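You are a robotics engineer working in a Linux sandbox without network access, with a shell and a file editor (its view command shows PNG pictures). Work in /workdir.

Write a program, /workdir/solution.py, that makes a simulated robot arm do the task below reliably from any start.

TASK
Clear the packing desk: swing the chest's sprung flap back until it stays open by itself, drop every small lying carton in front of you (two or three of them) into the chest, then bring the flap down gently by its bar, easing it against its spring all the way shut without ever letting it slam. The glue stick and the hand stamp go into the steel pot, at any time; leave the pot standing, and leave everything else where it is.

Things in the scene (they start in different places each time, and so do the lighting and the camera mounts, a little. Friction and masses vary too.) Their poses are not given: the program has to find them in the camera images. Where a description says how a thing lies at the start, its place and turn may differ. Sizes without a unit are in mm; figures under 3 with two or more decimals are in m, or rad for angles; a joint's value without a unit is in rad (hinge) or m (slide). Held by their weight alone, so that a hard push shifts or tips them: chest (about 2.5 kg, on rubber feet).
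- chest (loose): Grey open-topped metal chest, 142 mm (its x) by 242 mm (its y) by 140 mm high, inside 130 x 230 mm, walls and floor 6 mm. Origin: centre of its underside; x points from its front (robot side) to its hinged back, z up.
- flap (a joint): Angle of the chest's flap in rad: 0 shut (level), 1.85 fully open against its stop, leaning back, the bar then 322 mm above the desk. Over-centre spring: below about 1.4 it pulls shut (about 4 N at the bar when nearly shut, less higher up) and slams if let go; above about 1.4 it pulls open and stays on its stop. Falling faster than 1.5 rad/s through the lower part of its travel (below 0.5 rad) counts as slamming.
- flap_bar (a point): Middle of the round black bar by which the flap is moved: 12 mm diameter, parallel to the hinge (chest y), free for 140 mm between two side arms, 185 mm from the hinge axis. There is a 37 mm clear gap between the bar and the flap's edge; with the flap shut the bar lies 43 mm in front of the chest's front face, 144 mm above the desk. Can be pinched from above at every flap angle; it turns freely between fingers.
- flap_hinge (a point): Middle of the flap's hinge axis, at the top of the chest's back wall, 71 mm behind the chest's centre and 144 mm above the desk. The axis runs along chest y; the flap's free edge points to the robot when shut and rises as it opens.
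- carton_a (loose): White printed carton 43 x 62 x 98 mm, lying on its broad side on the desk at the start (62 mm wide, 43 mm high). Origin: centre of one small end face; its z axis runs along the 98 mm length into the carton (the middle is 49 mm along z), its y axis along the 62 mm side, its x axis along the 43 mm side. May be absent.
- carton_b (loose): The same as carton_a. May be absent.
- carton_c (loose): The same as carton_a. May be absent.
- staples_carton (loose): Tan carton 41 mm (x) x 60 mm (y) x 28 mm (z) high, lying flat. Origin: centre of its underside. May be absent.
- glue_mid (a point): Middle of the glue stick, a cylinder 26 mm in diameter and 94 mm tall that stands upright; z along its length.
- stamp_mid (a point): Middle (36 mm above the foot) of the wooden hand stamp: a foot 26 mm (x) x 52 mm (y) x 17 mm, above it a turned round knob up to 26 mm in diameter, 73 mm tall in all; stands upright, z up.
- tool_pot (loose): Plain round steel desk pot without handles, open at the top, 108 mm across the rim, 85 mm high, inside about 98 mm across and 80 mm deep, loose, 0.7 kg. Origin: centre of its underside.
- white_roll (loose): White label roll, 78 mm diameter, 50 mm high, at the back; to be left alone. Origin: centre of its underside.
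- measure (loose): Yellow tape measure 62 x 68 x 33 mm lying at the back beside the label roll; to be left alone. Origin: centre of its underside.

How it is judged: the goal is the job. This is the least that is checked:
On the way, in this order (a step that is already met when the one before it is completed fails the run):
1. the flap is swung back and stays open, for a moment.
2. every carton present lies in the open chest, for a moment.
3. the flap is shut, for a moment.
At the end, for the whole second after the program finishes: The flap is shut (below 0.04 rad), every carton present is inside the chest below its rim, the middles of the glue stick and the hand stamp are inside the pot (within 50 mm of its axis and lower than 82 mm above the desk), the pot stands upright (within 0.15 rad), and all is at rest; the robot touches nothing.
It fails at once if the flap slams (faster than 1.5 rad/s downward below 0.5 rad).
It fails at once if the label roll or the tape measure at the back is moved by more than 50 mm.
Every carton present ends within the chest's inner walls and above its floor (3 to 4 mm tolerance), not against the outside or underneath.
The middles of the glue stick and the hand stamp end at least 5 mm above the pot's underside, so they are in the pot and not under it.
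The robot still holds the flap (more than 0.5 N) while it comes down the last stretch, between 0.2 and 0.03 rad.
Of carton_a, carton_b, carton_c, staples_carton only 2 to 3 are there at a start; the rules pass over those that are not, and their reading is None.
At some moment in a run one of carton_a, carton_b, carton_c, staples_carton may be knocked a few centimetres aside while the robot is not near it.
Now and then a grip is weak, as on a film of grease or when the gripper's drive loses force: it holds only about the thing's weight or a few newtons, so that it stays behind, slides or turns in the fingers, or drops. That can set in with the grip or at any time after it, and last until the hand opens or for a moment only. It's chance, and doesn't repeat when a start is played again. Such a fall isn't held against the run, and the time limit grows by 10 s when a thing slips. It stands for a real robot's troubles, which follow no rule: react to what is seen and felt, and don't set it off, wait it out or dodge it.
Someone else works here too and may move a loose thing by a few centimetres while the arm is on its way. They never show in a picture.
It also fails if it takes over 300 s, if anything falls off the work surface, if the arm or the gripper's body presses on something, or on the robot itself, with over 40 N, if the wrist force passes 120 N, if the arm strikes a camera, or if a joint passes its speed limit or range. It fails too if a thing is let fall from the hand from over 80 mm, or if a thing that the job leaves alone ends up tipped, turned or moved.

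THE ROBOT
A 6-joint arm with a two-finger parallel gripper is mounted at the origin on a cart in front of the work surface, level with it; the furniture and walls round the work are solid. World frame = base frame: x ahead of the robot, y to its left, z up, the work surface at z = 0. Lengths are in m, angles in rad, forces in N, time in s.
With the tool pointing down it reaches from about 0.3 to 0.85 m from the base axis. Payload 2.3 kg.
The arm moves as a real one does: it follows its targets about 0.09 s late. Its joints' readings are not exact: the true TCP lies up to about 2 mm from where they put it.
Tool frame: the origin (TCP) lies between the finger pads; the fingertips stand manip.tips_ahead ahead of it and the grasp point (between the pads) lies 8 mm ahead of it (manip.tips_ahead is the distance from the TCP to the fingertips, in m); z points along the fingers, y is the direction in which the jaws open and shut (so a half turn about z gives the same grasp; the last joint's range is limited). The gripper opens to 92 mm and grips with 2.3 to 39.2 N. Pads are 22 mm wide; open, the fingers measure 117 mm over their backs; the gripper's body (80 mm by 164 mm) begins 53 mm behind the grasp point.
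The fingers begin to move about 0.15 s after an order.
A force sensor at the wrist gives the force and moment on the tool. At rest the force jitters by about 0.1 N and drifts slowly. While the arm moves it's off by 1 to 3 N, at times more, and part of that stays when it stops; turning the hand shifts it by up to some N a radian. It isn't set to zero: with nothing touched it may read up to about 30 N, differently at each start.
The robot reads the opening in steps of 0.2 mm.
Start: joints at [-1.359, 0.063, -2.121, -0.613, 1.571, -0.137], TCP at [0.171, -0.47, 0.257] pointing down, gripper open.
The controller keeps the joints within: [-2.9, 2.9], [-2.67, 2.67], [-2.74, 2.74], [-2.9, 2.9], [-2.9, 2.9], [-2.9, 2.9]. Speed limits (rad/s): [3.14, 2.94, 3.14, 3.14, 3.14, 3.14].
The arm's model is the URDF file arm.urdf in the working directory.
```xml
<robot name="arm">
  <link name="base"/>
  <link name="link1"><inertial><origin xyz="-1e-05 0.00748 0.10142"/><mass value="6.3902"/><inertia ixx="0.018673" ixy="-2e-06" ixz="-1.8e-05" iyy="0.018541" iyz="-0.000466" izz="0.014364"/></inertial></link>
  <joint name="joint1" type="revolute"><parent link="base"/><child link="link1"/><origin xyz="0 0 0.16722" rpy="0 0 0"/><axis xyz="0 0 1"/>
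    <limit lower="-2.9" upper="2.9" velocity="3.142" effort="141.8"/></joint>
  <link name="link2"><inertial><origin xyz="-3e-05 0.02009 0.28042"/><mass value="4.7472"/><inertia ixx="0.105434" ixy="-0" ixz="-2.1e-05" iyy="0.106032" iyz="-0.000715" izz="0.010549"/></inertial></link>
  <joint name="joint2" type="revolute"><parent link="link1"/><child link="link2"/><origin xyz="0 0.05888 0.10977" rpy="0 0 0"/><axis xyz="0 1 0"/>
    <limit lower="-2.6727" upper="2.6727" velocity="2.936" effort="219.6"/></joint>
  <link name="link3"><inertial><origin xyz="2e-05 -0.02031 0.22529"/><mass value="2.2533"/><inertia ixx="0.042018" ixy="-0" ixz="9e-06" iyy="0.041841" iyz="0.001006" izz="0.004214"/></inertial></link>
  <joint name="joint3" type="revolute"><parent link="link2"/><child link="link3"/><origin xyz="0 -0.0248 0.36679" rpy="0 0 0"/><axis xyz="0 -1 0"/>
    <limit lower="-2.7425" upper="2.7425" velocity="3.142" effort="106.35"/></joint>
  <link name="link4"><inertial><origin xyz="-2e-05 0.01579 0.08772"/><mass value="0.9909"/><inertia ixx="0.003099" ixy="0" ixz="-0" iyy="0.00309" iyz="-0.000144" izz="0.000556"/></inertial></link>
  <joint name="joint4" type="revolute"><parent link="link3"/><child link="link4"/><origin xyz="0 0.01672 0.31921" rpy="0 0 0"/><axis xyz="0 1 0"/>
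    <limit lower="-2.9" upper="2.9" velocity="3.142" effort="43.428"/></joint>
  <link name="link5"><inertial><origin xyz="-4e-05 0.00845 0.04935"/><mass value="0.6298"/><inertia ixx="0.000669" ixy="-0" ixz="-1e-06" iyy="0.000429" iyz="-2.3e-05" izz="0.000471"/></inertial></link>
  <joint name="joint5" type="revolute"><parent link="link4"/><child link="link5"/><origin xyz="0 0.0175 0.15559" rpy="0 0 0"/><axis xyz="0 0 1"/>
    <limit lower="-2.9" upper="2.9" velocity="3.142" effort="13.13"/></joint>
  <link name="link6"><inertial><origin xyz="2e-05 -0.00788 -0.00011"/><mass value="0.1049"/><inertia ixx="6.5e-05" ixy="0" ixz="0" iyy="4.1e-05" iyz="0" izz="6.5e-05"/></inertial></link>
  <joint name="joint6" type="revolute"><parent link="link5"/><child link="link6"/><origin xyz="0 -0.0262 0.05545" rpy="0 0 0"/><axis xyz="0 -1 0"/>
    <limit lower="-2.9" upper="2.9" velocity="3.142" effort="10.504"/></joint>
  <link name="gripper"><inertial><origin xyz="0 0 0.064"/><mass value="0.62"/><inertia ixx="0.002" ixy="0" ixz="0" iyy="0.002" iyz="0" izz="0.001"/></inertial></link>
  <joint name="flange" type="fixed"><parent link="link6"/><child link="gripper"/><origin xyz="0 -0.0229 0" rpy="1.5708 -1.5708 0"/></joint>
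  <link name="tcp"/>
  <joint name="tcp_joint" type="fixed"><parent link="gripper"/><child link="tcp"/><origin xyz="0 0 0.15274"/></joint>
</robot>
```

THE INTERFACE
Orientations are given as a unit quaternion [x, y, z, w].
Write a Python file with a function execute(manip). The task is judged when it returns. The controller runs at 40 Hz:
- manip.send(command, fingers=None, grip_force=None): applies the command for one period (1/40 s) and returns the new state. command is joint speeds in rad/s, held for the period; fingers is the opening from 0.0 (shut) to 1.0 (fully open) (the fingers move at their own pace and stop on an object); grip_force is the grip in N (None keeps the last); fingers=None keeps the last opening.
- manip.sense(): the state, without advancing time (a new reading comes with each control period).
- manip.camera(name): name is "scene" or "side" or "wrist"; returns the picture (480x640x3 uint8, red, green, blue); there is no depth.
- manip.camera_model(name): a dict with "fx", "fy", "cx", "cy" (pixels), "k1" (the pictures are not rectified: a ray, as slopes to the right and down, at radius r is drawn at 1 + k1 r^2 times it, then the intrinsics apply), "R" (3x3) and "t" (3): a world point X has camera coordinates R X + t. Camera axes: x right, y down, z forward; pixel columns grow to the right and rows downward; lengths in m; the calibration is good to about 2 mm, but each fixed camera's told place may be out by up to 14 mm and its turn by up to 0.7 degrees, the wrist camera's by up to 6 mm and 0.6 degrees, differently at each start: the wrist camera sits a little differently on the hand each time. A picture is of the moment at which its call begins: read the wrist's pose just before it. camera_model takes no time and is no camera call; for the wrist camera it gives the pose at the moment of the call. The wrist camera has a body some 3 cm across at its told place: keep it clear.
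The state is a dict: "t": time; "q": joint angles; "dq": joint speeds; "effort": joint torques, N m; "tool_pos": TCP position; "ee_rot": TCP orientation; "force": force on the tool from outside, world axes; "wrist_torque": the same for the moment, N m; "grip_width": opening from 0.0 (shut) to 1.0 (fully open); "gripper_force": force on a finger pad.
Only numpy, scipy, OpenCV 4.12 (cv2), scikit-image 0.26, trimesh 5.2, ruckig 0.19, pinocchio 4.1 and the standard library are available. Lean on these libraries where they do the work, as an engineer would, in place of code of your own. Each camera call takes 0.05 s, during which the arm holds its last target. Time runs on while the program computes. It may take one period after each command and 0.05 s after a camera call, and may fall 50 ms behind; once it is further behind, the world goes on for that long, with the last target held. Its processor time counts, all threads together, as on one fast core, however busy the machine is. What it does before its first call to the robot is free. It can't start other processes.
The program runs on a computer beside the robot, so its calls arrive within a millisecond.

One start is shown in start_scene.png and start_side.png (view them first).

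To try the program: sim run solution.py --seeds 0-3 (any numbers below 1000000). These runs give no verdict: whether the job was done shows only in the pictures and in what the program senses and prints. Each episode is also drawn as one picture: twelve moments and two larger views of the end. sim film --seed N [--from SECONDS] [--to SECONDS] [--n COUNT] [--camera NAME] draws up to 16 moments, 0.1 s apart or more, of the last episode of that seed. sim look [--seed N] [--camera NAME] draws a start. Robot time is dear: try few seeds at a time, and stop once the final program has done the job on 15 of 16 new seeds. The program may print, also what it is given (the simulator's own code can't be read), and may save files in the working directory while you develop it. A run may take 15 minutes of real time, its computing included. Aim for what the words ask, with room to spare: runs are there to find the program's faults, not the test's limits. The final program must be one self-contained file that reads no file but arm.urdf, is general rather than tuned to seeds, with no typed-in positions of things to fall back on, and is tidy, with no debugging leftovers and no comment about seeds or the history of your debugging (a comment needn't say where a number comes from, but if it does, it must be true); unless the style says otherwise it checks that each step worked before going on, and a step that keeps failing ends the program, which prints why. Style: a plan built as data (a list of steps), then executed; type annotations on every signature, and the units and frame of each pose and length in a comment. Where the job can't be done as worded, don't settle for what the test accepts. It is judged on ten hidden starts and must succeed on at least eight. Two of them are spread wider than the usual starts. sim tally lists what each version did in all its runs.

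```bash
cd /workdir; ls -la; sim --help; nproc; python3 --version
```

View /workdir/start_scene.png

View /workdir/start_side.png

```text
total 964
drwxr-xr-x  3 agent agent   4096 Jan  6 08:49 .
drwxr-xr-x 23 root  root    4096 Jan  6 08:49 ..
-rw-r--r--  1 agent agent   3055 Jan  1  1970 arm.urdf
drwxr-xr-x  2 agent agent   4096 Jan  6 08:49 pics
-rw-r--r--  1 agent agent 498969 Jan  1  1970 start_scene.png
-rw-r--r--  1 agent agent 467973 Jan  1  1970 start_side.png
usage: sim [-h] {run,look,film,tally} ...

positional arguments:
  {run,look,film,tally}

options:
  -h, --help            show this help message and exit
4
Python 3.13.15
```

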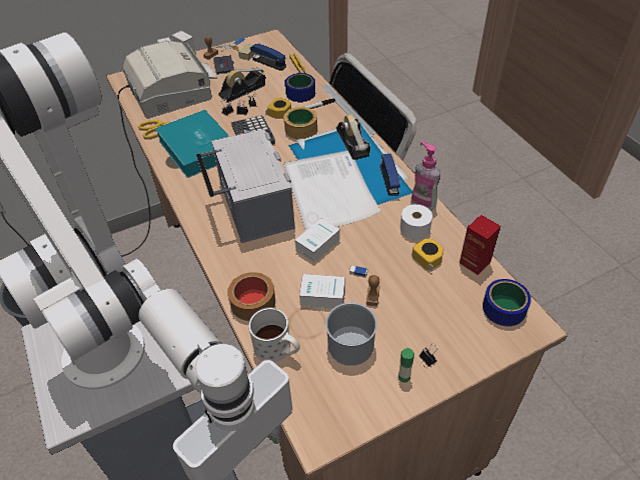

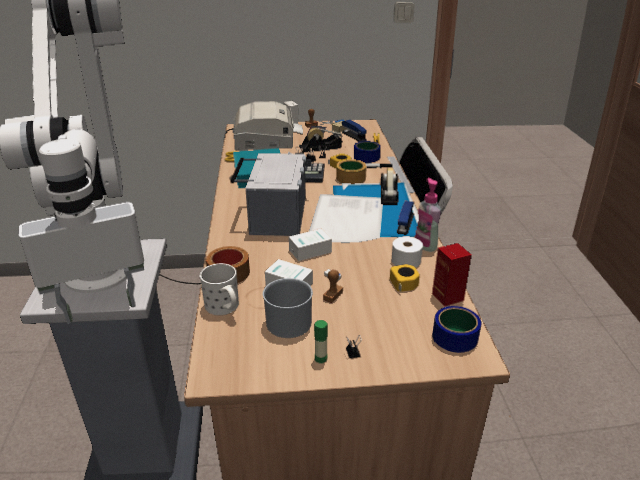

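```bash
cd /workdir; sim run --help; sim look --help; sim film --help; sim tally; ls pics; for s in 1 2 3 4 5 6; do sim look --seed $s; done; ls pics
```

```text
usage: sim run [-h] [--seeds SEEDS] [--film] program

positional arguments:
  program

options:
  -h, --help     show this help message and exit
  --seeds SEEDS
  --film
usage: sim look [-h] [--seed SEED] [--camera CAMERA]

options:
  -h, --help       show this help message and exit
  --seed SEED
  --camera CAMERA
usage: sim film [-h] [--seed SEED] [--from START] [--to STOP] [--n N]
                [--camera CAMERA]

options:
  -h, --help       show this help message and exit
  --seed SEED
  --from START
  --to STOP
  --n N
  --camera CAMERA
no runs yet
picture: /workdir/pics/look_1.png
picture: /workdir/pics/look_2.png
picture: /workdir/pics/look_3.png
picture: /workdir/pics/look_4.png
picture: /workdir/pics/look_5.png
picture: /workdir/pics/look_6.png
look_1.png
look_2.png
look_3.png
look_4.png
look_5.png
look_6.png
```

View /workdir/pics/look_1.png

View /workdir/pics/look_2.png

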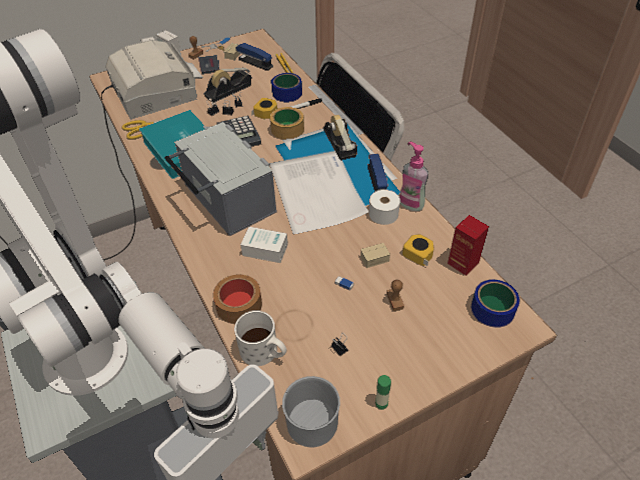

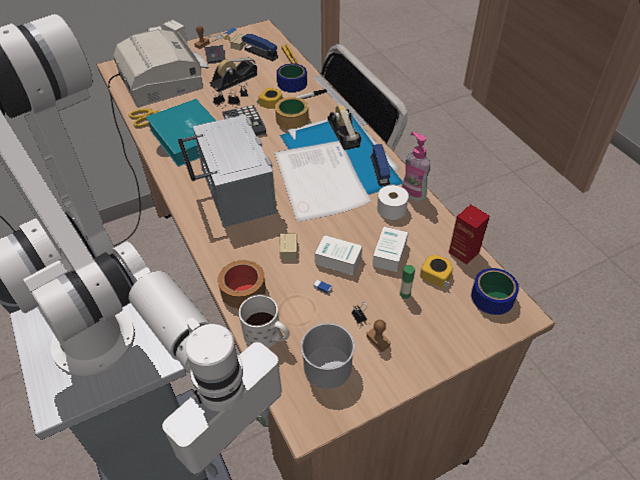

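```bash
cd /workdir; for s in 7 8 9 10 11 12 13 14 15 16 17 18; do sim look --seed $s >/dev/null; done; sim look --seed 1 --camera wrist; python3 -c "
import cv2,numpy as np
for k,ss in enumerate([range(3,11),range(11,19)]):
    ims=[cv2.resize(cv2.imread(f'pics/look_{s}.png')[80:480,130:570],None,fx=1.1,fy=1.1) for s in ss]
    cv2.imwrite(f'm{k}.png',np.vstack([np.hstack(ims[:4]),np.hstack(ims[4:])]))
"; ls pics
```

View /workdir/m0.png

View /workdir/m1.png

```text
picture: /workdir/pics/look_19.png
look_1.png
look_10.png
look_11.png
look_12.png
look_13.png
look_14.png
look_15.png
look_16.png
look_17.png
look_18.png
look_19.png
look_2.png
look_3.png
look_4.png
look_5.png
look_6.png
look_7.png
look_8.png
look_9.png
```

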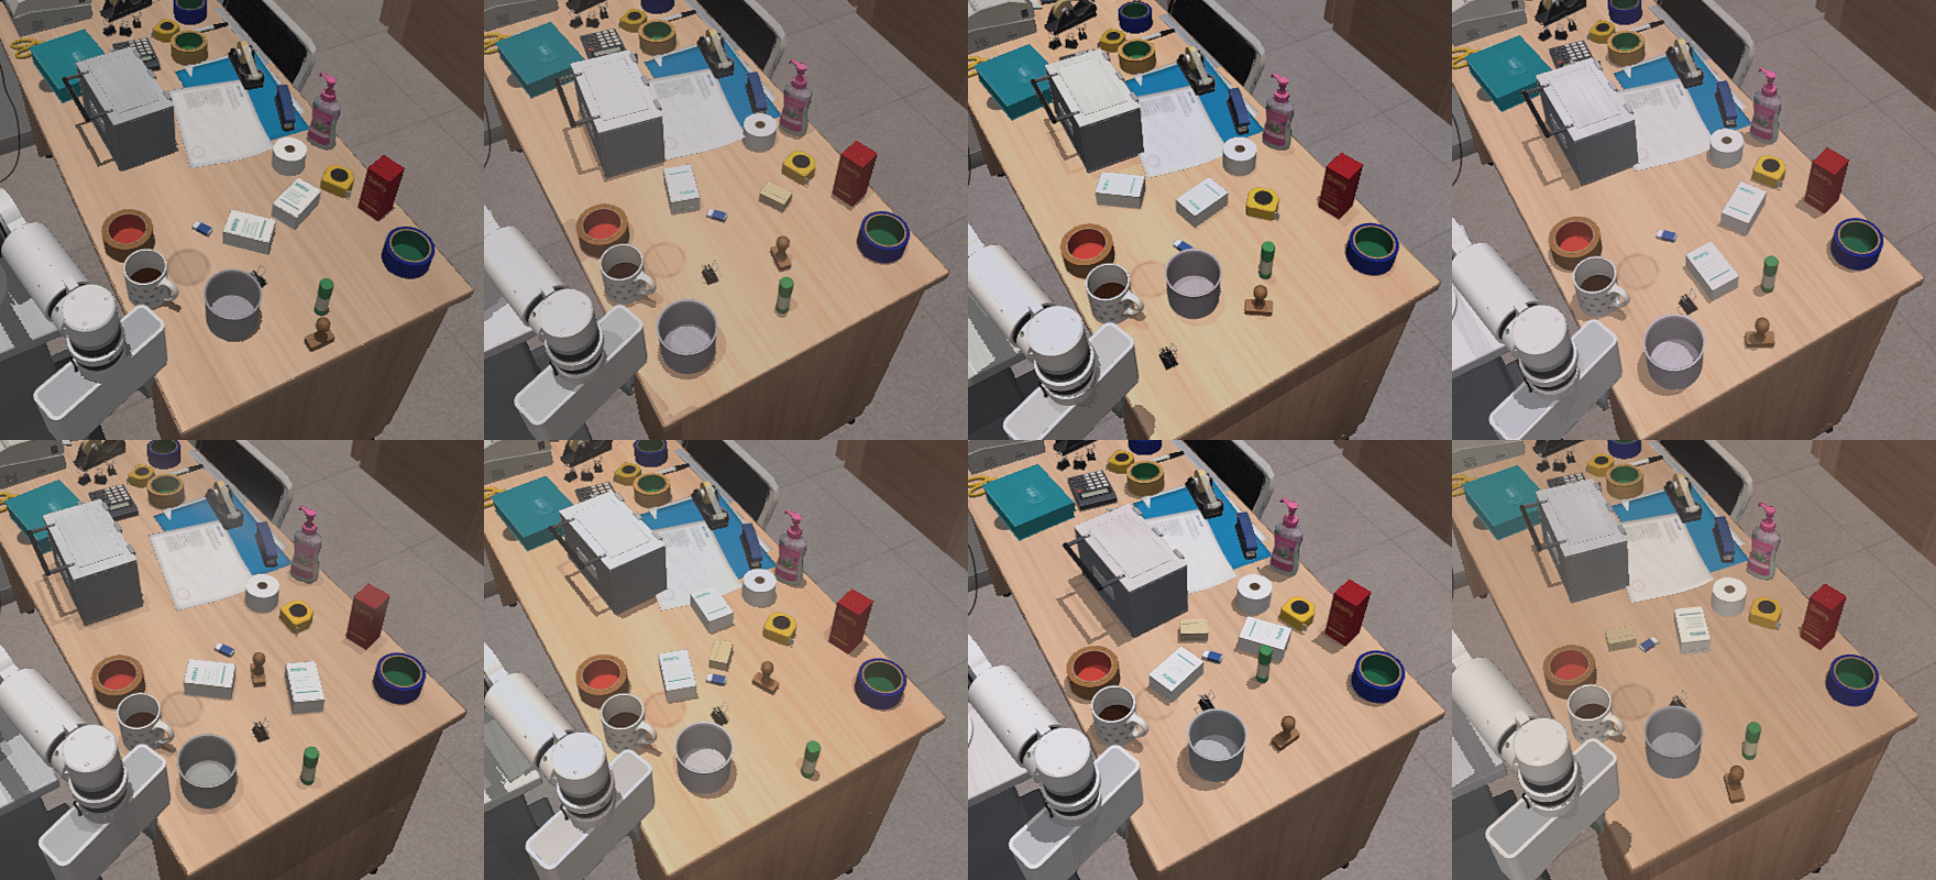

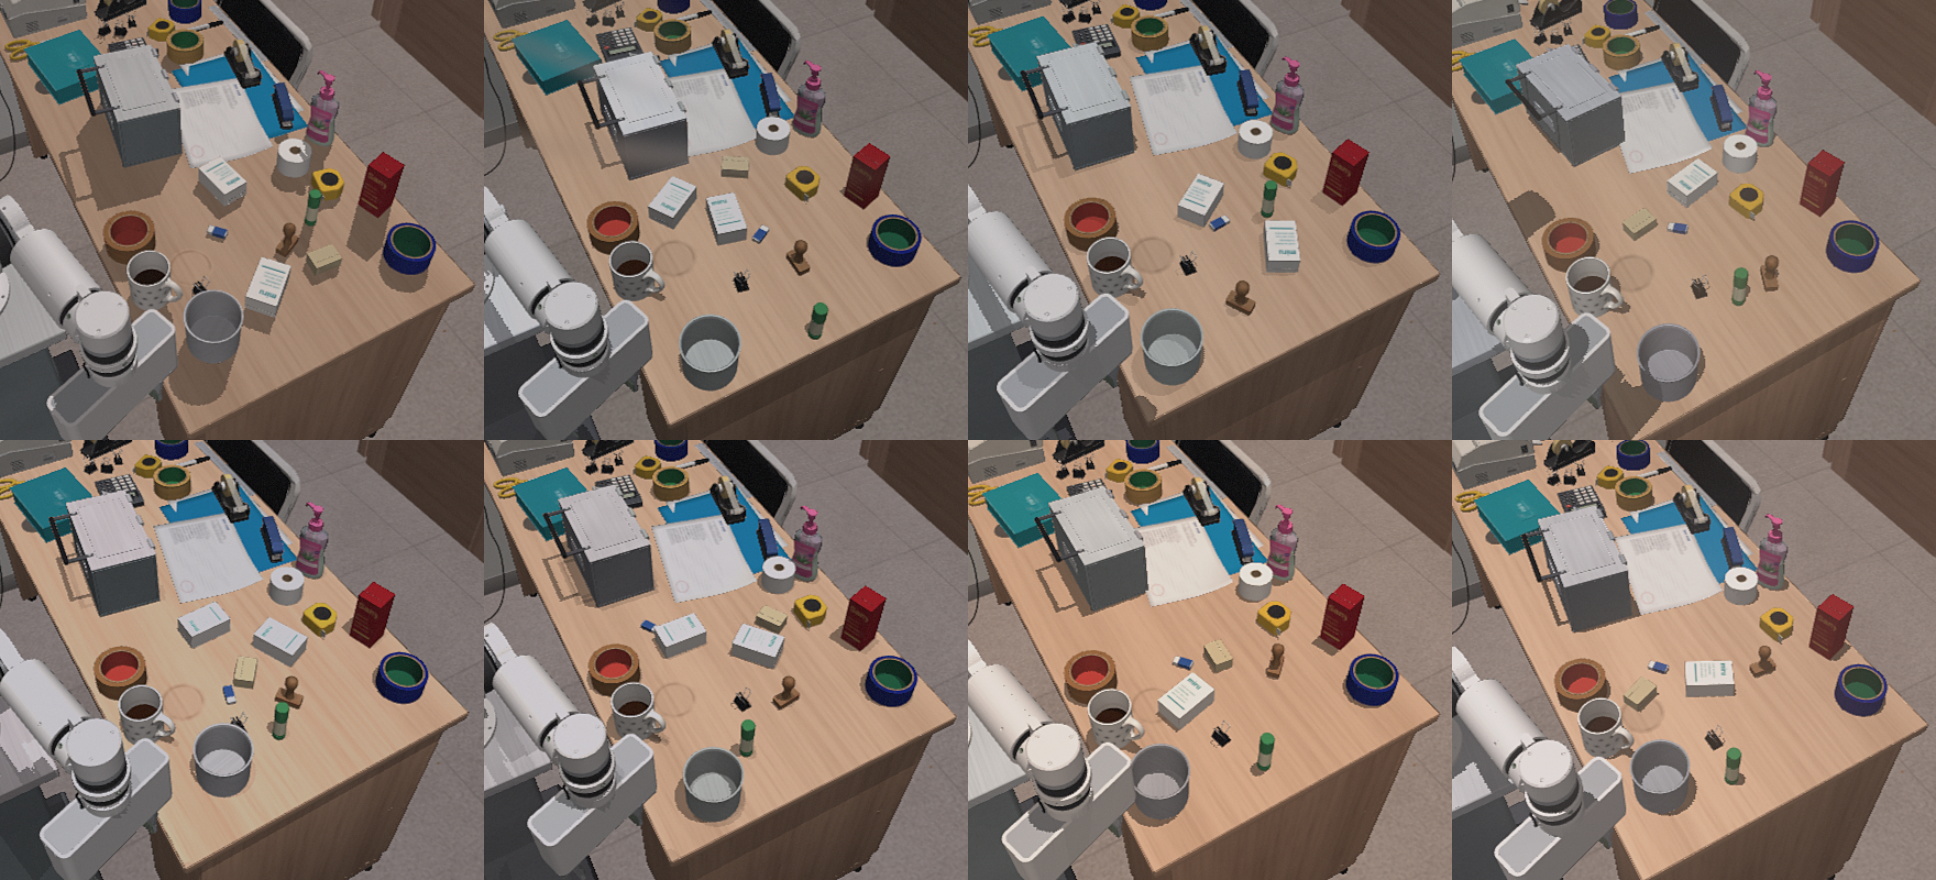

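```bash
cd /workdir; mkdir -p dev data; cat > dev/probe.py <<'E'
import numpy as np, cv2
def execute(manip):
    np.set_printoptions(precision=4,suppress=True)
    s=manip.sense(); print(s, manip.tips_ahead, [a for a in dir(manip) if a[0]!='_'])
    for c in ['scene','side','wrist']:
        m=manip.camera_model(c); print(c,m); R=np.array(m['R']);t=np.array(m['t']); print('pos',-R.T@t)
    from scipy.spatial.transform import Rotation as Ro
    Rt=Ro.from_quat(s['ee_rot']).as_matrix()
    print(Rt); print(Rt.T@R.T, Rt.T@(-R.T@t-s['tool_pos']))
E
sim run dev/probe.py --seeds 1
```

View /workdir/pics/look_19.png

```text
seed 1: ran (1.3 s)
  peaks (forces smoothed over 0.04 s; joint_speed as a share of its limit): {'wrist_N': 0.01, 'joint_speed': 0.0}
  printed:
    {'t': 0.0, 'q': array([-1.359 ,  0.0634, -2.1215, -0.6126,  1.5708, -0.137 ]), 'dq': array([-0.    ,  0.0001, -0.0002,  0.0006,  0.0005,  0.0011]), 'effort': array([  0.0017, -18.3114,  13.6858,  -3.6984,   0.0012,   0.0034]), 'tool_pos': array([ 0.1708, -0.4694,  0.2569]), 'ee_rot': array([ 0.8191, -0.5737, -0.0006, -0.0005]), 'force': array([ 1.4202, -8.7531, -4.0094]), 'wrist_torque': array([0.0347, 0.0046, 0.0211]), 'gripper_force': 0.0, 'grip_width': 0.999760400784143} 0.019 ['PlanningError', 'camera', 'camera_model', 'send', 'sense', 'tips_ahead']
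    scene {'fx': 594.3008842420173, 'fy': 594.3008842420173, 'cx': 332.9074130514717, 'cy': 233.31100834654578, 'k1': 0.002078033459153554, 'R': array([[ 0.8743, -0.4854, -0.0025],
           [-0.3555, -0.6368, -0.6842],
           [ 0.3305,  0.5991, -0.7293]]), 't': array([-0.5255,  0.2658,  1.2523])}
    pos [ 0.14   -0.8361  1.0939]
    side {'fx': 555.5930044878945, 'fy': 555.5930044878945, 'cx': 322.3796783151748, 'cy': 235.78986516280568, 'k1': -0.11188778398471437, 'R': array([[ 0.9948, -0.1015, -0.0124],
           [-0.0648, -0.532 , -0.8443],
           [ 0.0791,  0.8406, -0.5358]]), 't': array([-0.561 ,  0.0789,  1.3892])}
    pos [ 0.4533 -1.1827  0.804 ]
    wrist {'fx': 468.553330453358, 'fy': 468.553330453358, 'cx': 319.7943405465133, 'cy': 242.00015978762426, 'k1': -0.10722252197687096, 'R': array([[-0.9393, -0.343 ,  0.0003],
           [-0.3303,  0.9046,  0.2694],
           [-0.0926,  0.253 , -0.963 ]]), 't': array([-0.0046,  0.446 ,  0.5292])}
    pos [ 0.192  -0.539   0.3895]
    [[ 0.3418 -0.9398 -0.0003]
     [-0.9398 -0.3418  0.0016]
     [-0.0016 -0.0002 -1.    ]]
    [[ 0.0013 -0.9634 -0.2679]
     [ 1.      0.0011  0.0008]
     [-0.0005 -0.2679  0.9634]] [ 0.0724  0.0038 -0.1327]
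1 run
```

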